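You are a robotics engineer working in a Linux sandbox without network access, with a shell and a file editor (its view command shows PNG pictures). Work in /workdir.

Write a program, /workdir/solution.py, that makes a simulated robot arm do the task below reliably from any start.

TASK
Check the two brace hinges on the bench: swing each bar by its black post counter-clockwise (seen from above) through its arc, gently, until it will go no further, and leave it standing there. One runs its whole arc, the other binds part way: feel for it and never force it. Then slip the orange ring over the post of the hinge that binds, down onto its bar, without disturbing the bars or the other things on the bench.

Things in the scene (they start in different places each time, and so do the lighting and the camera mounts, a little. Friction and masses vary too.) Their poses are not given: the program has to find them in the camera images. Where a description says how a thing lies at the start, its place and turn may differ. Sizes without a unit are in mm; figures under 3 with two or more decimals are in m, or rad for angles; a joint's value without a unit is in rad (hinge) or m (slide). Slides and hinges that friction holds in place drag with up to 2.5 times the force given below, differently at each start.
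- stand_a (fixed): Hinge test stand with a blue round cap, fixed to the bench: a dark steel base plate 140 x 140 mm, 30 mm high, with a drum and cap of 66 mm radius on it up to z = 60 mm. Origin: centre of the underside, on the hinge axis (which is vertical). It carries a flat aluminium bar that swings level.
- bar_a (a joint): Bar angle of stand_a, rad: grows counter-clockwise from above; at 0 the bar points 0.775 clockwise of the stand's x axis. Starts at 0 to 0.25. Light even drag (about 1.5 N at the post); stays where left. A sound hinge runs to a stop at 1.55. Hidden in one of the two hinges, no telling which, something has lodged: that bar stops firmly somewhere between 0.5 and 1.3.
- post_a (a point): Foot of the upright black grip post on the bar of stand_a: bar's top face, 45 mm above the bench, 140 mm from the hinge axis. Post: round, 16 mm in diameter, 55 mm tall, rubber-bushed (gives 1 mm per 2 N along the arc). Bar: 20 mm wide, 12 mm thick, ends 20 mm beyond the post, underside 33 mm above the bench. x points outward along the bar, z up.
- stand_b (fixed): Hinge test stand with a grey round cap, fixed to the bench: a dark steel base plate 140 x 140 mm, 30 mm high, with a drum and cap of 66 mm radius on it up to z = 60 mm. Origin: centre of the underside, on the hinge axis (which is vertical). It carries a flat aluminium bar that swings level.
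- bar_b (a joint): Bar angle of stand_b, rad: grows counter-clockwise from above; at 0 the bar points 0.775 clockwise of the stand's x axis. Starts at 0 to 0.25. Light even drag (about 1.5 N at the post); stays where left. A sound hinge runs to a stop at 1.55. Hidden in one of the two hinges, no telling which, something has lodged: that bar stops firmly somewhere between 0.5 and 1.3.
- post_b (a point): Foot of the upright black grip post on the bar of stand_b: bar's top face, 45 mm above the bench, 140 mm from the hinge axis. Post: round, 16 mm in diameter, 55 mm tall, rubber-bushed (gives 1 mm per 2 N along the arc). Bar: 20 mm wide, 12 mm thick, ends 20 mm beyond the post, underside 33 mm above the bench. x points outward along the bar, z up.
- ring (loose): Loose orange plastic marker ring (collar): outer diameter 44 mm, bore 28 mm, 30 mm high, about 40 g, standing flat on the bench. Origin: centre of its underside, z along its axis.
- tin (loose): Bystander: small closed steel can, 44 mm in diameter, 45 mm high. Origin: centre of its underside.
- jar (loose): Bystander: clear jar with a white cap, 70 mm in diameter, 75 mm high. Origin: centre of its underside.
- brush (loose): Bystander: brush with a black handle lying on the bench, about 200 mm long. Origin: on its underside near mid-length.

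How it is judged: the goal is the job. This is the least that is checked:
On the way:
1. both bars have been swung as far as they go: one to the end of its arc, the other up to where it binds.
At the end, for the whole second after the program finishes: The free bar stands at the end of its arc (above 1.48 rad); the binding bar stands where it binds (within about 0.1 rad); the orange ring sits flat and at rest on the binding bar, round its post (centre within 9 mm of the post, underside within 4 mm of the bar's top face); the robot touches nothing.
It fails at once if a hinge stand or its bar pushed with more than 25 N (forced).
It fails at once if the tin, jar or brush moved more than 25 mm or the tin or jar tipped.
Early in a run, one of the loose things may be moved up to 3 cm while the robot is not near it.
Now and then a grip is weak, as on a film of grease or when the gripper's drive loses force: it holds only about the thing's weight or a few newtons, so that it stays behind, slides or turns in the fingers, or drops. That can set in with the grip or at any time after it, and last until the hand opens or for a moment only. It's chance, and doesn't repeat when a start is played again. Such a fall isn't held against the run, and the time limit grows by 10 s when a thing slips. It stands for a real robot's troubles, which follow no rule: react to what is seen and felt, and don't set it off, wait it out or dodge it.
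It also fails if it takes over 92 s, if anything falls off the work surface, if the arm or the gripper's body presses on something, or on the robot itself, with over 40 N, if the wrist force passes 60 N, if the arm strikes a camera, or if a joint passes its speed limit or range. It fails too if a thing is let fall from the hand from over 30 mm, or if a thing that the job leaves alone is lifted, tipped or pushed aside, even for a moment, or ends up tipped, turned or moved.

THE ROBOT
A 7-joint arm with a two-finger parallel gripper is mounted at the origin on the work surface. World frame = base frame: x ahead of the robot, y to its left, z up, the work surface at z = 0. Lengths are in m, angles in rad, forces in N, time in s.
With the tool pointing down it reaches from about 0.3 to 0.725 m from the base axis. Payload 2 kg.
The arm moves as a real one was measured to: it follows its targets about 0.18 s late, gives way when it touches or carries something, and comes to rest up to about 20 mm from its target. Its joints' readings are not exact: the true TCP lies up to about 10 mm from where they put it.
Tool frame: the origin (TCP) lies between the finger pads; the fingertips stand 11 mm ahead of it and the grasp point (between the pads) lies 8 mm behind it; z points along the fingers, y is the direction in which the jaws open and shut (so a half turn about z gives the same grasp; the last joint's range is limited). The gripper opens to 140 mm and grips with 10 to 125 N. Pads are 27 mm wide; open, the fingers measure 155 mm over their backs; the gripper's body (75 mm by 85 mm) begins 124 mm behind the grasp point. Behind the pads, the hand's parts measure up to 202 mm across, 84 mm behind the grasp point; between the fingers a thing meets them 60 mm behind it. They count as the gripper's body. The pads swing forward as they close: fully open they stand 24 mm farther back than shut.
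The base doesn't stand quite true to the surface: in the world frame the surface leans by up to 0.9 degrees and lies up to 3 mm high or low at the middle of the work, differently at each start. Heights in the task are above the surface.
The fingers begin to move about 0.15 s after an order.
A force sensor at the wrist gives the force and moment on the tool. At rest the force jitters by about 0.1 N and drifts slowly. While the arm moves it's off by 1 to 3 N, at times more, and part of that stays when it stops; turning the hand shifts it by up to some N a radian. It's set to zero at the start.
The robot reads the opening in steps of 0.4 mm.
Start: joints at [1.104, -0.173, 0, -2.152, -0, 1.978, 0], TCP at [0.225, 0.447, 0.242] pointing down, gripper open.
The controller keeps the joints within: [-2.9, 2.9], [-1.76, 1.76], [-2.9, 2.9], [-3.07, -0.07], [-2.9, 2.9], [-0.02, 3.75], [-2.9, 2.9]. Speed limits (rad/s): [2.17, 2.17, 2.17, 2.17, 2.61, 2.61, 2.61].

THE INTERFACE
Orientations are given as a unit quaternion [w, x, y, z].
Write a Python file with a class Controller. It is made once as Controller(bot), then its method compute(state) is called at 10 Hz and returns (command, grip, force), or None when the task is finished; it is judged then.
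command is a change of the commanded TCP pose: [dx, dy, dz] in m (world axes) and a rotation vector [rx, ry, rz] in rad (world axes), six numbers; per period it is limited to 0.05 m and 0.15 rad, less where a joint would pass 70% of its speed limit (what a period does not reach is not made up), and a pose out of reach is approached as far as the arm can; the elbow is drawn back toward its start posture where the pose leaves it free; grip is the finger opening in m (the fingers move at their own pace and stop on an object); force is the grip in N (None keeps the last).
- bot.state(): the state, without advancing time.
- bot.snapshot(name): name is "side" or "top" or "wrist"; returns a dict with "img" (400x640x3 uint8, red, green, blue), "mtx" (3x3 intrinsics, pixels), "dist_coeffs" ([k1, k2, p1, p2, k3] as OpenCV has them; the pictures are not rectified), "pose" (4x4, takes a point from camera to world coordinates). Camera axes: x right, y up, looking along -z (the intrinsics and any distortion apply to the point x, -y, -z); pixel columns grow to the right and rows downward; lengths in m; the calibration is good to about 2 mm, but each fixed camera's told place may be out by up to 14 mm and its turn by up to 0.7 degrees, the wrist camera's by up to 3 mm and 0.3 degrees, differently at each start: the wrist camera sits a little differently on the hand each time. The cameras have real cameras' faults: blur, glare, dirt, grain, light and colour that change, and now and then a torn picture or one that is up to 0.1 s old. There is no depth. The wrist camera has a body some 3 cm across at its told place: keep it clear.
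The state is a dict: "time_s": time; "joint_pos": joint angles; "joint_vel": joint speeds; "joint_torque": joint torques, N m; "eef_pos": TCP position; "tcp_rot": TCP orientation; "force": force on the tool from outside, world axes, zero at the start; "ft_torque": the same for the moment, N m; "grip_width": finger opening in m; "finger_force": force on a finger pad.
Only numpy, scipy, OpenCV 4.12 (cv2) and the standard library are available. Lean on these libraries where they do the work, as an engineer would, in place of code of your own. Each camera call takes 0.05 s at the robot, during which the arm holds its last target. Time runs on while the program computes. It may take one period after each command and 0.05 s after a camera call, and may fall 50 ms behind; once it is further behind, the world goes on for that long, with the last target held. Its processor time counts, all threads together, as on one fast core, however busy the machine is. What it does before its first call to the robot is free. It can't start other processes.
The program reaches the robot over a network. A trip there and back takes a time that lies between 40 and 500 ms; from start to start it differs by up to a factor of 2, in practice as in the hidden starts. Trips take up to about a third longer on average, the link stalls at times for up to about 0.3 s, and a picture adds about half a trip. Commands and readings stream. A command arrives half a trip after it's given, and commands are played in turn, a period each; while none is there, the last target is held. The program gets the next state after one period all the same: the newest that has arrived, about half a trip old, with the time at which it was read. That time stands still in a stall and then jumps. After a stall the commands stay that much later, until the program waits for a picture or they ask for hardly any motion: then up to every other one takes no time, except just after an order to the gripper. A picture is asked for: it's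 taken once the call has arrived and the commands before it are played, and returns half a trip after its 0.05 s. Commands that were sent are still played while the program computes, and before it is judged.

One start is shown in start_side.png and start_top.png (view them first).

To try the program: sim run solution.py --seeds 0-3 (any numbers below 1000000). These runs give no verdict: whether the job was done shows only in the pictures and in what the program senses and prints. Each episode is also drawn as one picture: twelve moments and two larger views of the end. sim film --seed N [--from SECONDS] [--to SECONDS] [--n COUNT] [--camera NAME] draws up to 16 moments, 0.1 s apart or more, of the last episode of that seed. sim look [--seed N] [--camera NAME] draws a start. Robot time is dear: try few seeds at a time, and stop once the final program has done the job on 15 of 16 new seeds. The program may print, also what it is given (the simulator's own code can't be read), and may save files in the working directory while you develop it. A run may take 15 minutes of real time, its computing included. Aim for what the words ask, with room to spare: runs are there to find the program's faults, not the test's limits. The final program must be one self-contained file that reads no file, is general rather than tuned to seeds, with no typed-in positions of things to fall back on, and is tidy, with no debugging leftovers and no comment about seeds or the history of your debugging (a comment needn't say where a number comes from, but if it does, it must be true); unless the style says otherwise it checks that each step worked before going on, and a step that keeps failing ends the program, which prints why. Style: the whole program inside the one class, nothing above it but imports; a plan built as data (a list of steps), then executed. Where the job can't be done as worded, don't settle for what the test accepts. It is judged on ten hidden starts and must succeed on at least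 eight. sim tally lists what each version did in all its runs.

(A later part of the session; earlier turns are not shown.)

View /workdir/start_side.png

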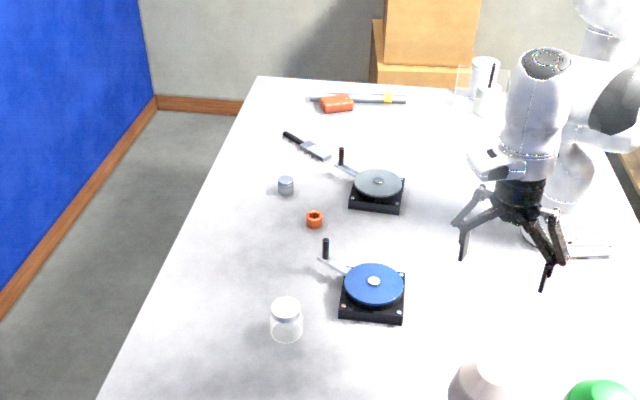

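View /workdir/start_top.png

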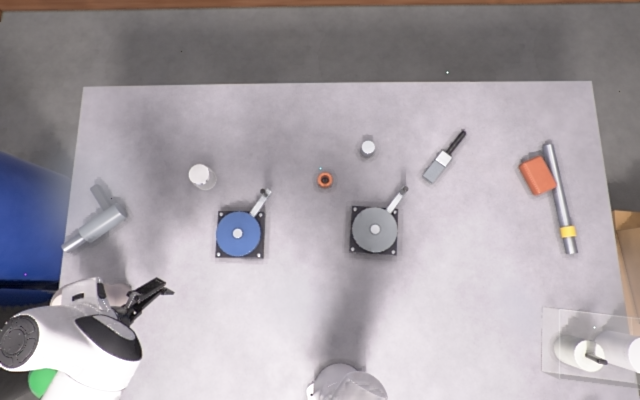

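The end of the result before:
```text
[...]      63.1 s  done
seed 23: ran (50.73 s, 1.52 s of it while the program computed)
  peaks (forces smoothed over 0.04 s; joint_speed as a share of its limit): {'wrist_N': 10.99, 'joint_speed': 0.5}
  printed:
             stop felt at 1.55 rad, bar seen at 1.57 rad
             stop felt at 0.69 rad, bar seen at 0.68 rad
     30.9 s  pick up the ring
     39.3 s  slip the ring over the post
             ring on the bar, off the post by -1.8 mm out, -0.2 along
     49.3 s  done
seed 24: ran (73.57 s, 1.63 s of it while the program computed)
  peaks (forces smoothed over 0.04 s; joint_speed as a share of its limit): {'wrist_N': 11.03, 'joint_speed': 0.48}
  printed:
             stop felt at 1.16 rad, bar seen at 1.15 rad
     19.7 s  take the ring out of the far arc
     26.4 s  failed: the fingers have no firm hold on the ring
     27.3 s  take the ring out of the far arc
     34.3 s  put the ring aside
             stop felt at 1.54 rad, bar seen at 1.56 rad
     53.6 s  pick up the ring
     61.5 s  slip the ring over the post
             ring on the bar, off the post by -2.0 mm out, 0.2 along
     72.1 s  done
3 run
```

```bash
cd /workdir; sim run solution.py --seeds 500-507 > f1.txt; sim run solution.py --seeds 508-515 > f2.txt; cat f1.txt f2.txt | grep -v -E "s  (survey|measure|check the|tell|swing|pick|slip|put)" | sed 's/(forces smoothed.*limit)//'
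```

```text
seed 500: ran (53.6 s, 1.57 s of it while the program computed)
  peaks : {'wrist_N': 9.83, 'joint_speed': 0.51}
  printed:
             stop felt at 1.16 rad, bar seen at 1.18 rad
             stop felt at 1.53 rad, bar seen at 1.58 rad
             ring on the bar, off the post by -2.7 mm out, -1.1 along
     52.2 s  done
seed 501: ran (65.58 s, 1.65 s of it while the program computed)
  peaks : {'wrist_N': 12.32, 'joint_speed': 0.57}
  printed:
             stop felt at 1.19 rad, bar seen at 1.18 rad
     19.4 s  take the ring out of the far arc
             stop felt at 1.55 rad, bar seen at 1.57 rad
             ring on the bar, off the post by 1.2 mm out, -0.7 along
     64.2 s  done
seed 502: ran (51.93 s, 1.52 s of it while the program computed)
  peaks : {'wrist_N': 11.94, 'joint_speed': 0.5}
  printed:
             stop felt at 0.67 rad, bar seen at 0.67 rad
             stop felt at 1.55 rad, bar seen at 1.56 rad
             ring on the bar, off the post by -0.8 mm out, -1.1 along
     50.5 s  done
seed 503: ran (72.92 s, 1.67 s of it while the program computed)
  peaks : {'wrist_N': 10.32, 'joint_speed': 0.44}
  printed:
             stop felt at 1.55 rad, bar seen at 1.57 rad
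     21.2 s  take the ring out of the far arc
             stop felt at 1.20 rad, bar seen at 1.18 rad
     53.8 s  failed: the fingers have no firm hold on the ring
             ring on the bar, off the post by -2.3 mm out, -0.5 along
     71.5 s  done
seed 504: ran (49.61 s, 1.63 s of it while the program computed)
  peaks : {'wrist_N': 9.72, 'joint_speed': 0.25}
  printed:
             stop felt at 1.55 rad, bar seen at 1.57 rad
             stop felt at 0.72 rad, bar seen at 0.67 rad
             ring on the bar, off the post by 1.0 mm out, -0.8 along
     48.2 s  done
seed 505: ran (51.64 s, 1.58 s of it while the program computed)
  peaks : {'wrist_N': 11.07, 'joint_speed': 0.41}
  printed:
             stop felt at 1.55 rad, bar seen at 1.57 rad
             stop felt at 1.19 rad, bar seen at 1.18 rad
             ring on the bar, off the post by -2.6 mm out, -0.7 along
     50.2 s  done
seed 506: ran (54.84 s, 1.66 s of it while the program computed)
  peaks : {'wrist_N': 10.99, 'joint_speed': 0.31}
  printed:
             stop felt at 1.55 rad, bar seen at 1.57 rad
             stop felt at 1.19 rad, bar seen at 1.17 rad
             ring on the bar, off the post by -3.4 mm out, 1.4 along
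     53.4 s  done
seed 507: ran (69.35 s, 1.58 s of it while the program computed)
  peaks : {'wrist_N': 11.82, 'joint_speed': 0.49}
  printed:
             stop felt at 1.20 rad, bar seen at 1.18 rad
     19.2 s  take the ring out of the far arc
             stop felt at 1.55 rad, bar seen at 1.57 rad
             ring on the bar, off the post by -2.4 mm out, 0.4 along
     68.0 s  done
seed 500 drawn, picture: /workdir/pics/film_55_500.png
seed 501 drawn, picture: /workdir/pics/film_55_501.png
seed 502 drawn, picture: /workdir/pics/film_55_502.png
seed 503 drawn, picture: /workdir/pics/film_55_503.png
seed 504 drawn, picture: /workdir/pics/film_55_504.png
seed 505 drawn, picture: /workdir/pics/film_55_505.png
seed 506 drawn, picture: /workdir/pics/film_55_506.png
seed 507 drawn, picture: /workdir/pics/film_55_507.png
8 run
seed 508: ran (64.16 s, 1.62 s of it while the program computed)
  peaks : {'wrist_N': 9.86, 'joint_speed': 0.49}
  printed:
      4.3 s  take the ring out of the near arc
             stop felt at 1.55 rad, bar seen at 1.57 rad
             stop felt at 1.20 rad, bar seen at 1.17 rad
             ring on the bar, off the post by -2.8 mm out, -0.3 along
     62.8 s  done
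seed 509: ran (56.45 s, 1.57 s of it while the program computed)
  peaks : {'wrist_N': 12.41, 'joint_speed': 0.49}
  printed:
             stop felt at 0.67 rad, bar seen at 0.66 rad
             stop felt at 1.53 rad, bar seen at 1.56 rad
     37.3 s  failed: the fingers have no firm hold on the ring
             ring on the bar, off the post by 2.8 mm out, -0.5 along
     55.0 s  done
seed 510: ran (50.61 s, 1.6 s of it while the program computed)
  peaks : {'wrist_N': 10.68, 'joint_speed': 0.48}
  printed:
             stop felt at 0.65 rad, bar seen at 0.67 rad
             stop felt at 1.55 rad, bar seen at 1.57 rad
             ring on the bar, off the post by 1.0 mm out, 0.6 along
     49.2 s  done
seed 511: ran (55.21 s, 1.54 s of it while the program computed)
  peaks : {'wrist_N': 10.01, 'joint_speed': 0.48}
  printed:
             stop felt at 1.55 rad, bar seen at 1.55 rad
             stop felt at 1.19 rad, bar seen at 1.16 rad
             ring on the bar, off the post by -1.8 mm out, -0.2 along
     53.8 s  done
seed 512: ran (54.84 s, 1.57 s of it while the program computed)
  peaks : {'wrist_N': 12.15, 'joint_speed': 0.48}
  printed:
             stop felt at 1.20 rad, bar seen at 1.17 rad
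             stop felt at 1.55 rad, bar seen at 1.57 rad
             ring on the bar, off the post by -1.1 mm out, 0.7 along
     53.4 s  done
seed 513: ran (52.49 s, 1.6 s of it while the program computed)
  peaks : {'wrist_N': 10.59, 'joint_speed': 0.43}
  printed:
             stop felt at 1.20 rad, bar seen at 1.17 rad
             stop felt at 1.55 rad, bar seen at 1.57 rad
             ring on the bar, off the post by -0.6 mm out, 1.1 along
     51.1 s  done
seed 514: ran (51.33 s, 1.56 s of it while the program computed)
  peaks : {'wrist_N': 10.97, 'joint_speed': 0.26}
  printed:
             stop felt at 1.55 rad, bar seen at 1.58 rad
             stop felt at 0.66 rad, bar seen at 0.68 rad
             ring on the bar, off the post by -1.8 mm out, -0.8 along
     49.9 s  done
seed 515: ran (63.98 s, 1.5 s of it while the program computed)
  peaks : {'wrist_N': 10.93, 'joint_speed': 0.51}
  printed:
             stop felt at 1.15 rad, bar seen at 1.16 rad
     19.1 s  take the ring out of the far arc
             stop felt at 1.51 rad, bar seen at 1.56 rad
             ring on the bar, off the post by -1.2 mm out, -0.9 along
     62.6 s  done
seed 508 drawn, picture: /workdir/pics/film_63_508.png
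seed 509 drawn, picture: /workdir/pics/film_63_509.png
seed 510 drawn, picture: /workdir/pics/film_63_510.png
seed 511 drawn, picture: /workdir/pics/film_63_511.png
seed 512 drawn, picture: /workdir/pics/film_63_512.png
seed 513 drawn, picture: /workdir/pics/film_63_513.png
seed 514 drawn, picture: /workdir/pics/film_63_514.png
seed 515 drawn, picture: /workdir/pics/film_63_515.png
8 run
```

```bash
cd /workdir; python3 - <<'E'
import cv2,numpy as np,glob
for k,name in ((500,'m.png'),(508,'m4.png')):
    rows=[]
    for s in range(k,k+8):
        im=cv2.imread(glob.glob(f'pics/film_*_{s}.png')[0])
        a=im[0:225,0:300][50:200,60:240]; b=im[450:675,900:1200][50:200,60:240]
        z=lambda x:cv2.resize(x,(360,300),interpolation=cv2.INTER_CUBIC)
        w=cv2.resize(im[675:1000,130:500],(340,300)); cv2.putText(w,str(s),(250,25),0,.8,(0,0,255),2)
        rows.append(np.hstack([z(a),z(b),w]))
    cv2.imwrite(name,np.vstack([np.hstack(rows[i:i+2]) for i in (0,2,4,6)]))
E
sim tally solution.py | tail -8; grep -n "print" solution.py; awk 'length>120' solution.py; sed -n '/def travel/,/def still_picture/p' solution.py; python3 - <<'E'
import re
s=open('/workdir/solution.py').read()
print([n for n in re.findall(r'def (\w+)',s)+re.findall(r'\b[A-Z][A-Z_]{2,}\b',s) if len(re.findall(r'\b'+n+r'\b',s))<2])
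E
```

View /workdir/m.png

View /workdir/m4.png

```text
version 3, dev.py: 1 runs, on seeds 2; peak wrist force 14 N, highest fall 0 mm, largest shift of a thing to be left alone 3 mm
version 4, dev.py: 4 runs, on seeds 0,4,9,11; peak wrist force 11 N, highest fall 0 mm, largest shift of a thing to be left alone 3 mm
version 5, dev.py: 6 runs, on seeds 3,5,7-8,10,13; peak wrist force 13 N, highest fall 0 mm, largest shift of a thing to be left alone 3 mm
version 6, dev.py: 6 runs, on seeds 20-25; peak wrist force 11 N, highest fall 0 mm, largest shift of a thing to be left alone 0 mm
version 7, dev.py: 6 runs, on seeds 20-25; peak wrist force 12 N, highest fall 107 mm, largest shift of a thing to be left alone 6 mm
version 8, dev.py: 6 runs, on seeds 30-31,102,104,114,126; peak wrist force 12 N, highest fall 0 mm, largest shift of a thing to be left alone 3 mm
version 9, dev.py: 3 runs, on seeds 23-24,102; peak wrist force 11 N, highest fall 0 mm, largest shift of a thing to be left alone 3 mm
version 10, solution.py as it stands: 16 runs, on seeds 500-515; peak wrist force 12 N, highest fall 0 mm, largest shift of a thing to be left alone 3 mm
90:                    print(f"{self.state['time_s']:5.1f} s  {step['name']}")
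94:                print(f"{self.state['time_s']:5.1f} s  failed: {problem}")
98:                    print(f"Giving up: could not {step['name']}: {problem}")
101:        print(f"{self.state['time_s']:5.1f} s  done")
179:        print(f"         stop felt at {felt:.2f} rad, bar seen at {hinge['angle']:.2f} rad")
365:                print(f"         ring on the bar, off the post by {out * 1000:.1f} mm out, {along * 1000:.1f} along")
367:                    print("         the bar has been nudged back: swinging it to its stop again")
    def travel(self, place, yaw):
        """Move to a place above the posts, first rising clear of them."""
        if self.goal[2] < self.TRAVEL_Z - 0.03:
            yield from self.rise(self.TRAVEL_Z)
        for command in self.move([*place, yaw], 0.25):
            self.trim *= 0.7
            yield command

    def lower(self, z, speed, gate=-np.inf, tolerance=0.0):
        """Go straight down to z, slowly at the end, passing the height gate only if in line within tolerance.

        Returns True, having stopped and eased off, if something resists or the held ring drops.
        """
        forces, waited, left = [], 0, self.LAG + 1
        while left:
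            forces.append(self.state["force"][2])
            moving = len(forces) > self.LAG + 1      # until then the readings show the move before
            dropped = self.held is not None and not self.gripping()
            if dropped or moving and forces[-1] - np.median(forces) > self.TOUCH_FORCE:
                self.goal = np.r_[self.goal[:2], self.state["eef_pos"][2], self.goal[3]]
                return True
            error = (self.goal[:3] - self.state["eef_pos"])[:2]
            if moving:
                self.trim[:2] += 0.2 * error
            height = max(z, self.goal[2] - speed * self.PERIOD * (0.5 if self.goal[2] < z + 0.016 else 1.0))
            if height < gate <= self.goal[2] and (np.linalg.norm(error) > tolerance or not moving):
                height, waited = gate, waited + 1
                self.require(waited < 40, "the hand does not come into line")
            left -= self.goal[2] <= z
            self.goal = np.r_[self.goal[:2], height, self.goal[3]]
            yield self.command()
        return False

    def still_picture(self):
['__init__', 'compute', 'MORPH_ELLIPSE', 'INTER_LINEAR', 'BORDER_REPLICATE', 'MORPH_CLOSE', 'RETR_EXTERNAL', 'CHAIN_APPROX_SIMPLE']
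```

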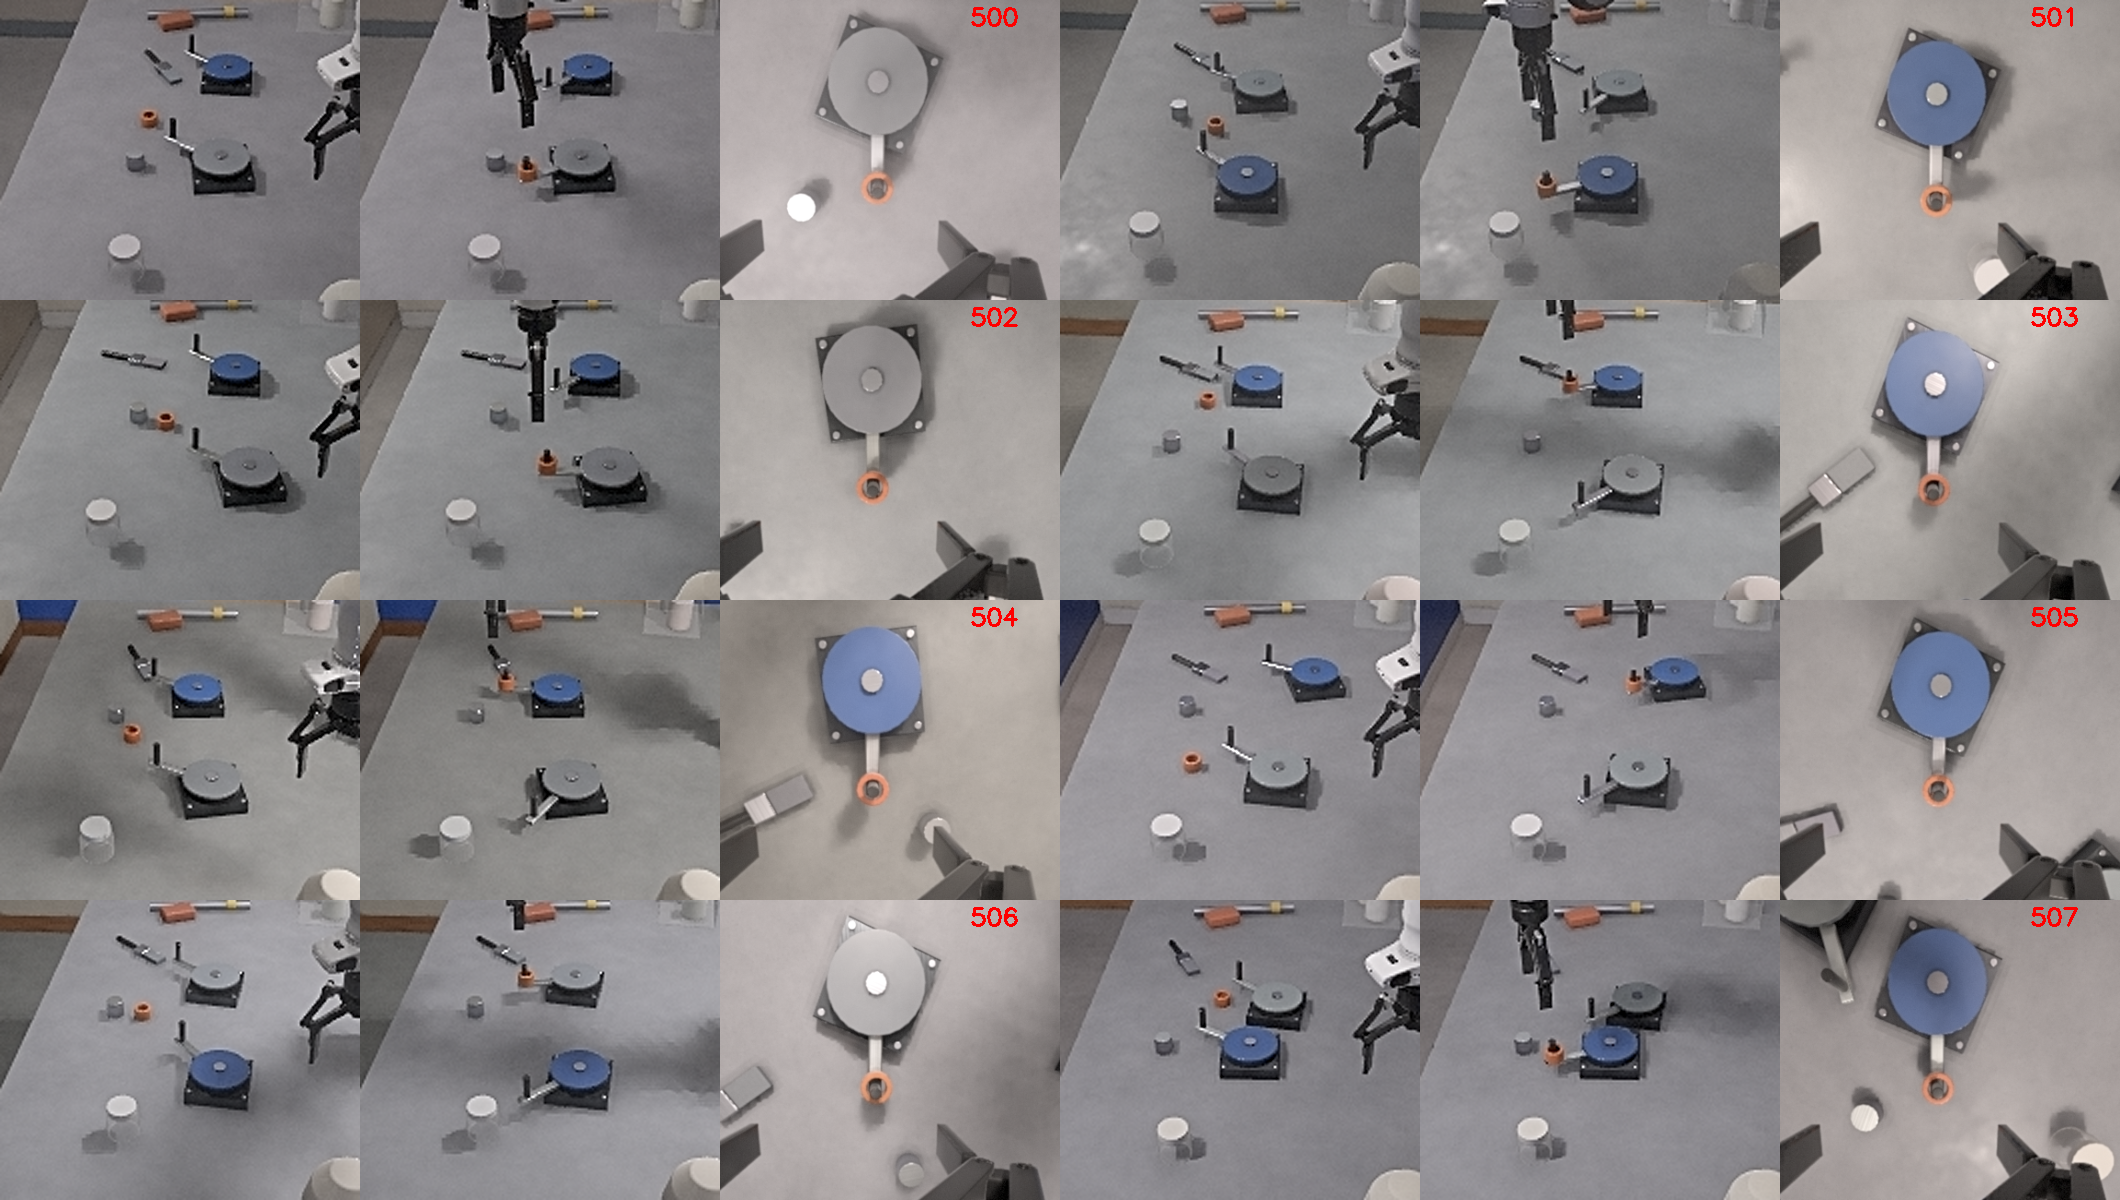

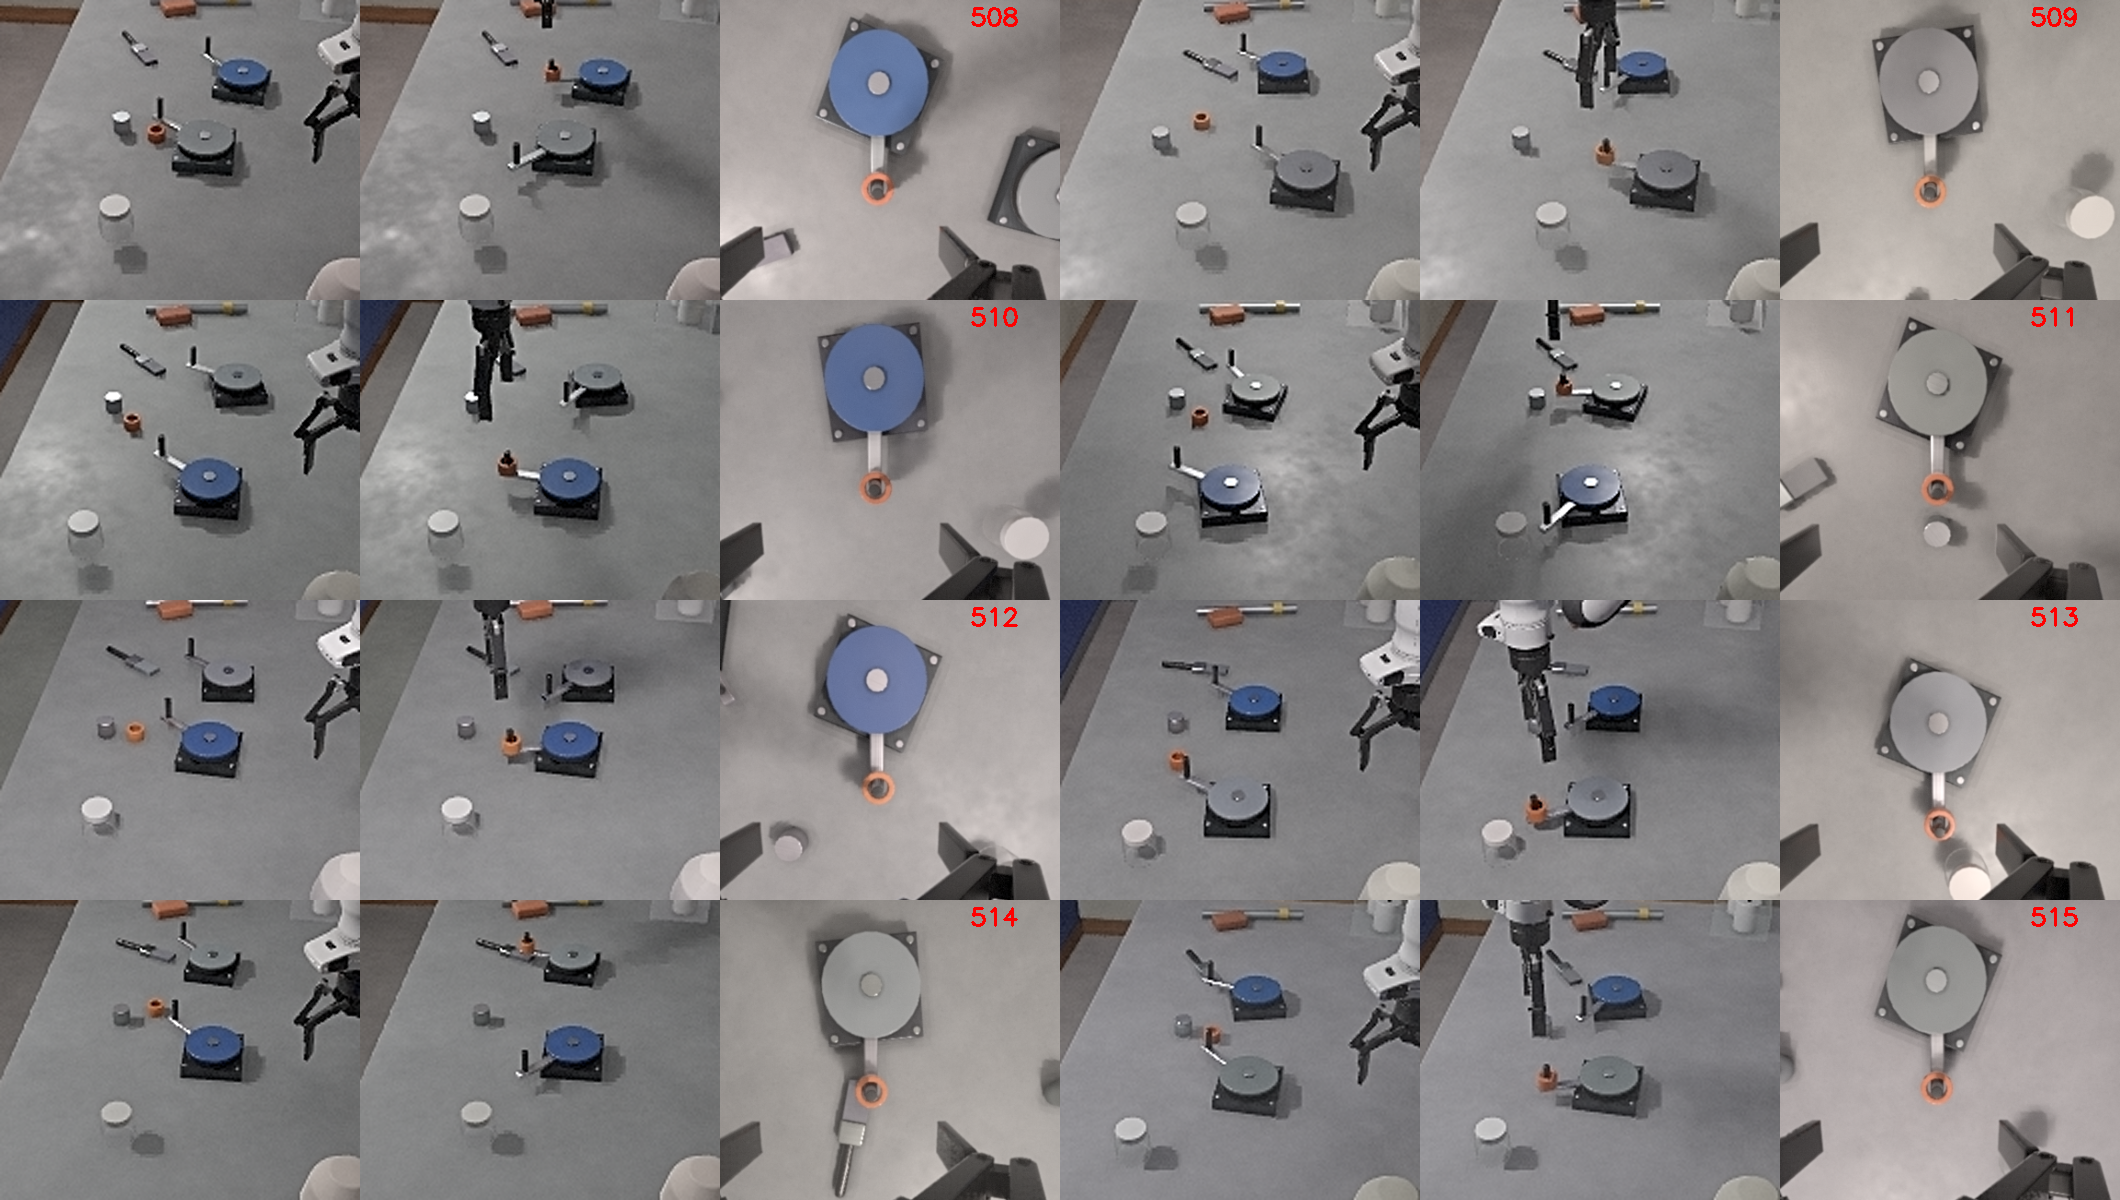

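```bash
cd /workdir; sim tally | head -4; sim film --seed 505 --from 0 --to 51.5 --n 2 --camera side; sim film --seed 506 --from 0 --to 54.5 --n 2 --camera side;  sim film --seed 504 --from 0 --to 49.5 --n 2 --camera side; ls -t pics | head -3; python3 -c "
import cv2,glob,os
for f in sorted(glob.glob('pics/*'),key=os.path.getmtime)[-3:]: print(f,cv2.imread(f).shape)"
```

```text
version 1, probe.py: 1 runs, on seeds 9; peak wrist force 1 N, highest fall 0 mm, largest shift of a thing to be left alone 0 mm
version 2, probe2.py: 14 runs, on seeds 0-13; peak wrist force 0 N, highest fall 0 mm, largest shift of a thing to be left alone 0 mm
version 3, dev.py: 1 runs, on seeds 2; peak wrist force 14 N, highest fall 0 mm, largest shift of a thing to be left alone 3 mm
version 4, dev.py: 4 runs, on seeds 0,4,9,11; peak wrist force 11 N, highest fall 0 mm, largest shift of a thing to be left alone 3 mm
picture: /workdir/pics/part_0_505.png
picture: /workdir/pics/part_1_506.png
picture: /workdir/pics/part_2_504.png
part_2_504.png
part_1_506.png
part_0_505.png
pics/part_0_505.png (450, 1200, 3)
pics/part_1_506.png (450, 1200, 3)
pics/part_2_504.png (450, 1200, 3)
```

```bash
cd /workdir; python3 -c "
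import cv2,numpy as np
o=[]
for f in ('part_0_505','part_1_506','part_2_504'):
    im=cv2.imread(f'pics/{f}.png'); a,b=[cv2.cvtColor(x[90:420,130:460],cv2.COLOR_BGR2GRAY).astype(np.float32) for x in (im[:,:600],im[:,600:])]
    b*=np.median(a)/np.median(b); o.append(cv2.resize(np.clip(np.dstack([b,b,a])*1.4,0,255).astype(np.uint8),None,fx=2,fy=2,interpolation=cv2.INTER_CUBIC))
cv2.imwrite('m.png',np.hstack(o))"
```

View /workdir/m.png

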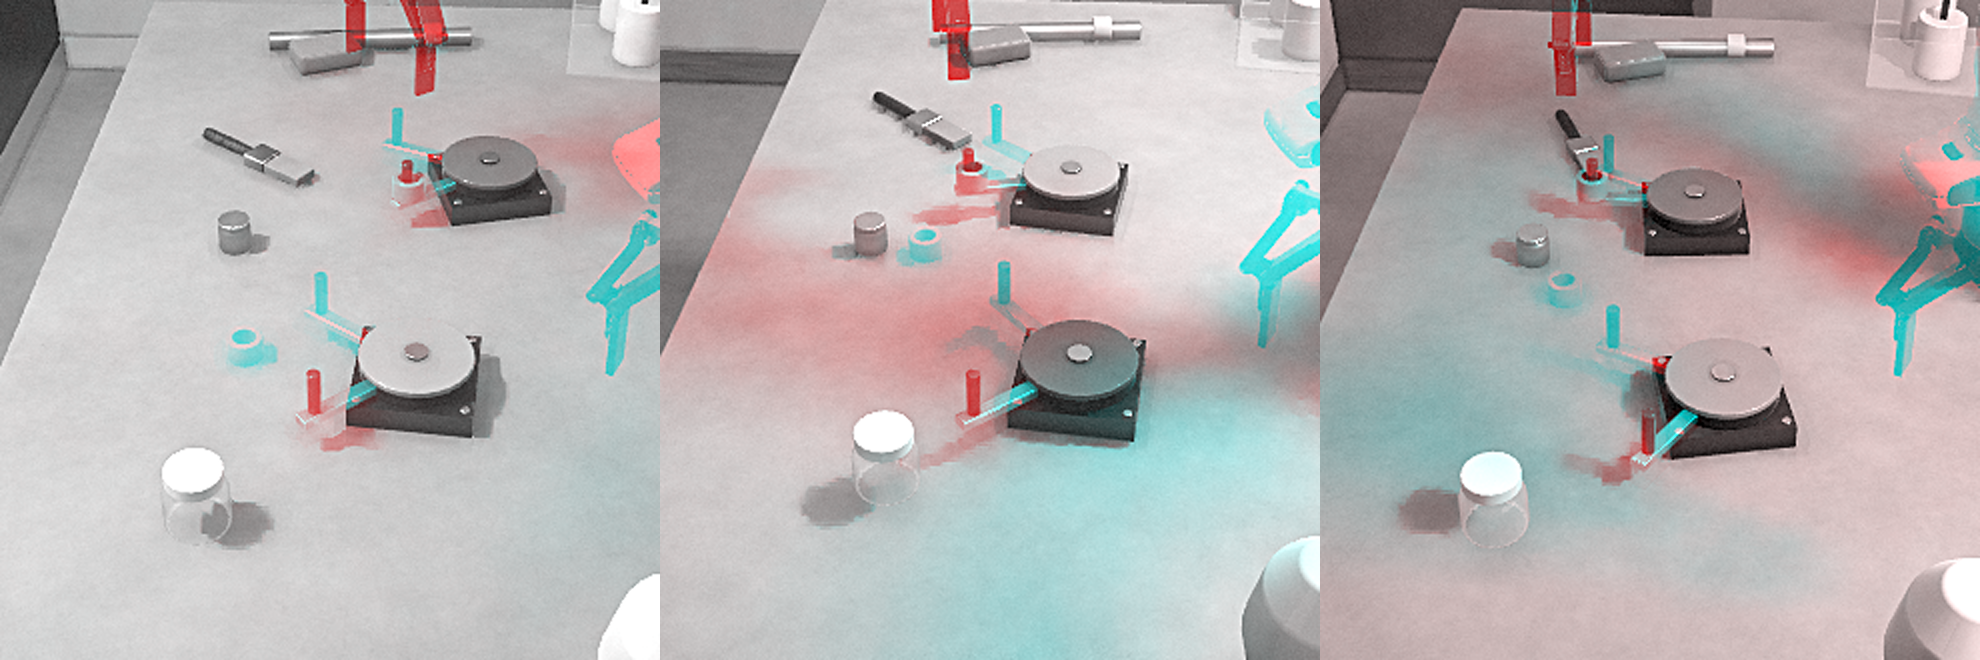

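```bash
cd /workdir; for c in side top; do sim film --seed 2 --from 0 --to 67.3 --n 2 --camera $c; done; python3 -c "
import cv2,numpy as np,glob,os
o=[]
for f in sorted(glob.glob('pics/part*'),key=os.path.getmtime)[-2:]:
    im=cv2.imread(f); a,b=[cv2.cvtColor(x,cv2.COLOR_BGR2GRAY).astype(np.float32) for x in (im[:,:600],im[:,600:])]
    b*=np.median(a)/np.median(b); o.append(cv2.resize(np.clip(128+3*(a-b),0,255).astype(np.uint8),None,fx=1.7,fy=1.7,interpolation=cv2.INTER_CUBIC))
cv2.imwrite('m.png',np.hstack(o))"
```

View /workdir/m.png

```text
picture: /workdir/pics/part_3_2.png
picture: /workdir/pics/part_4_2.png
```

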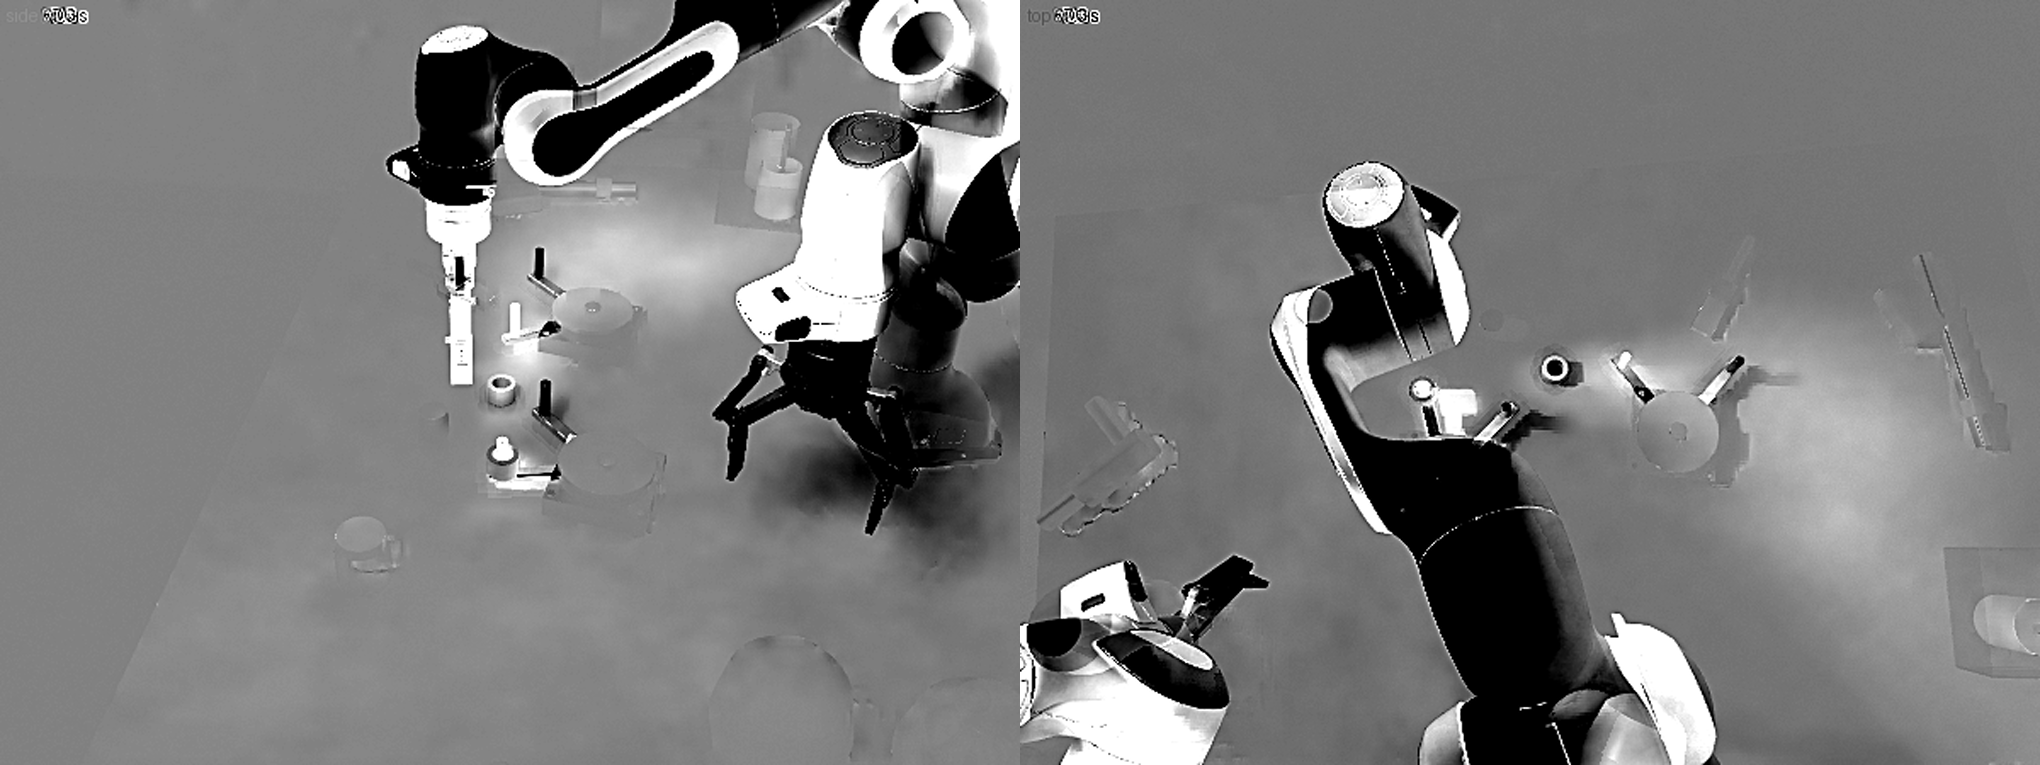

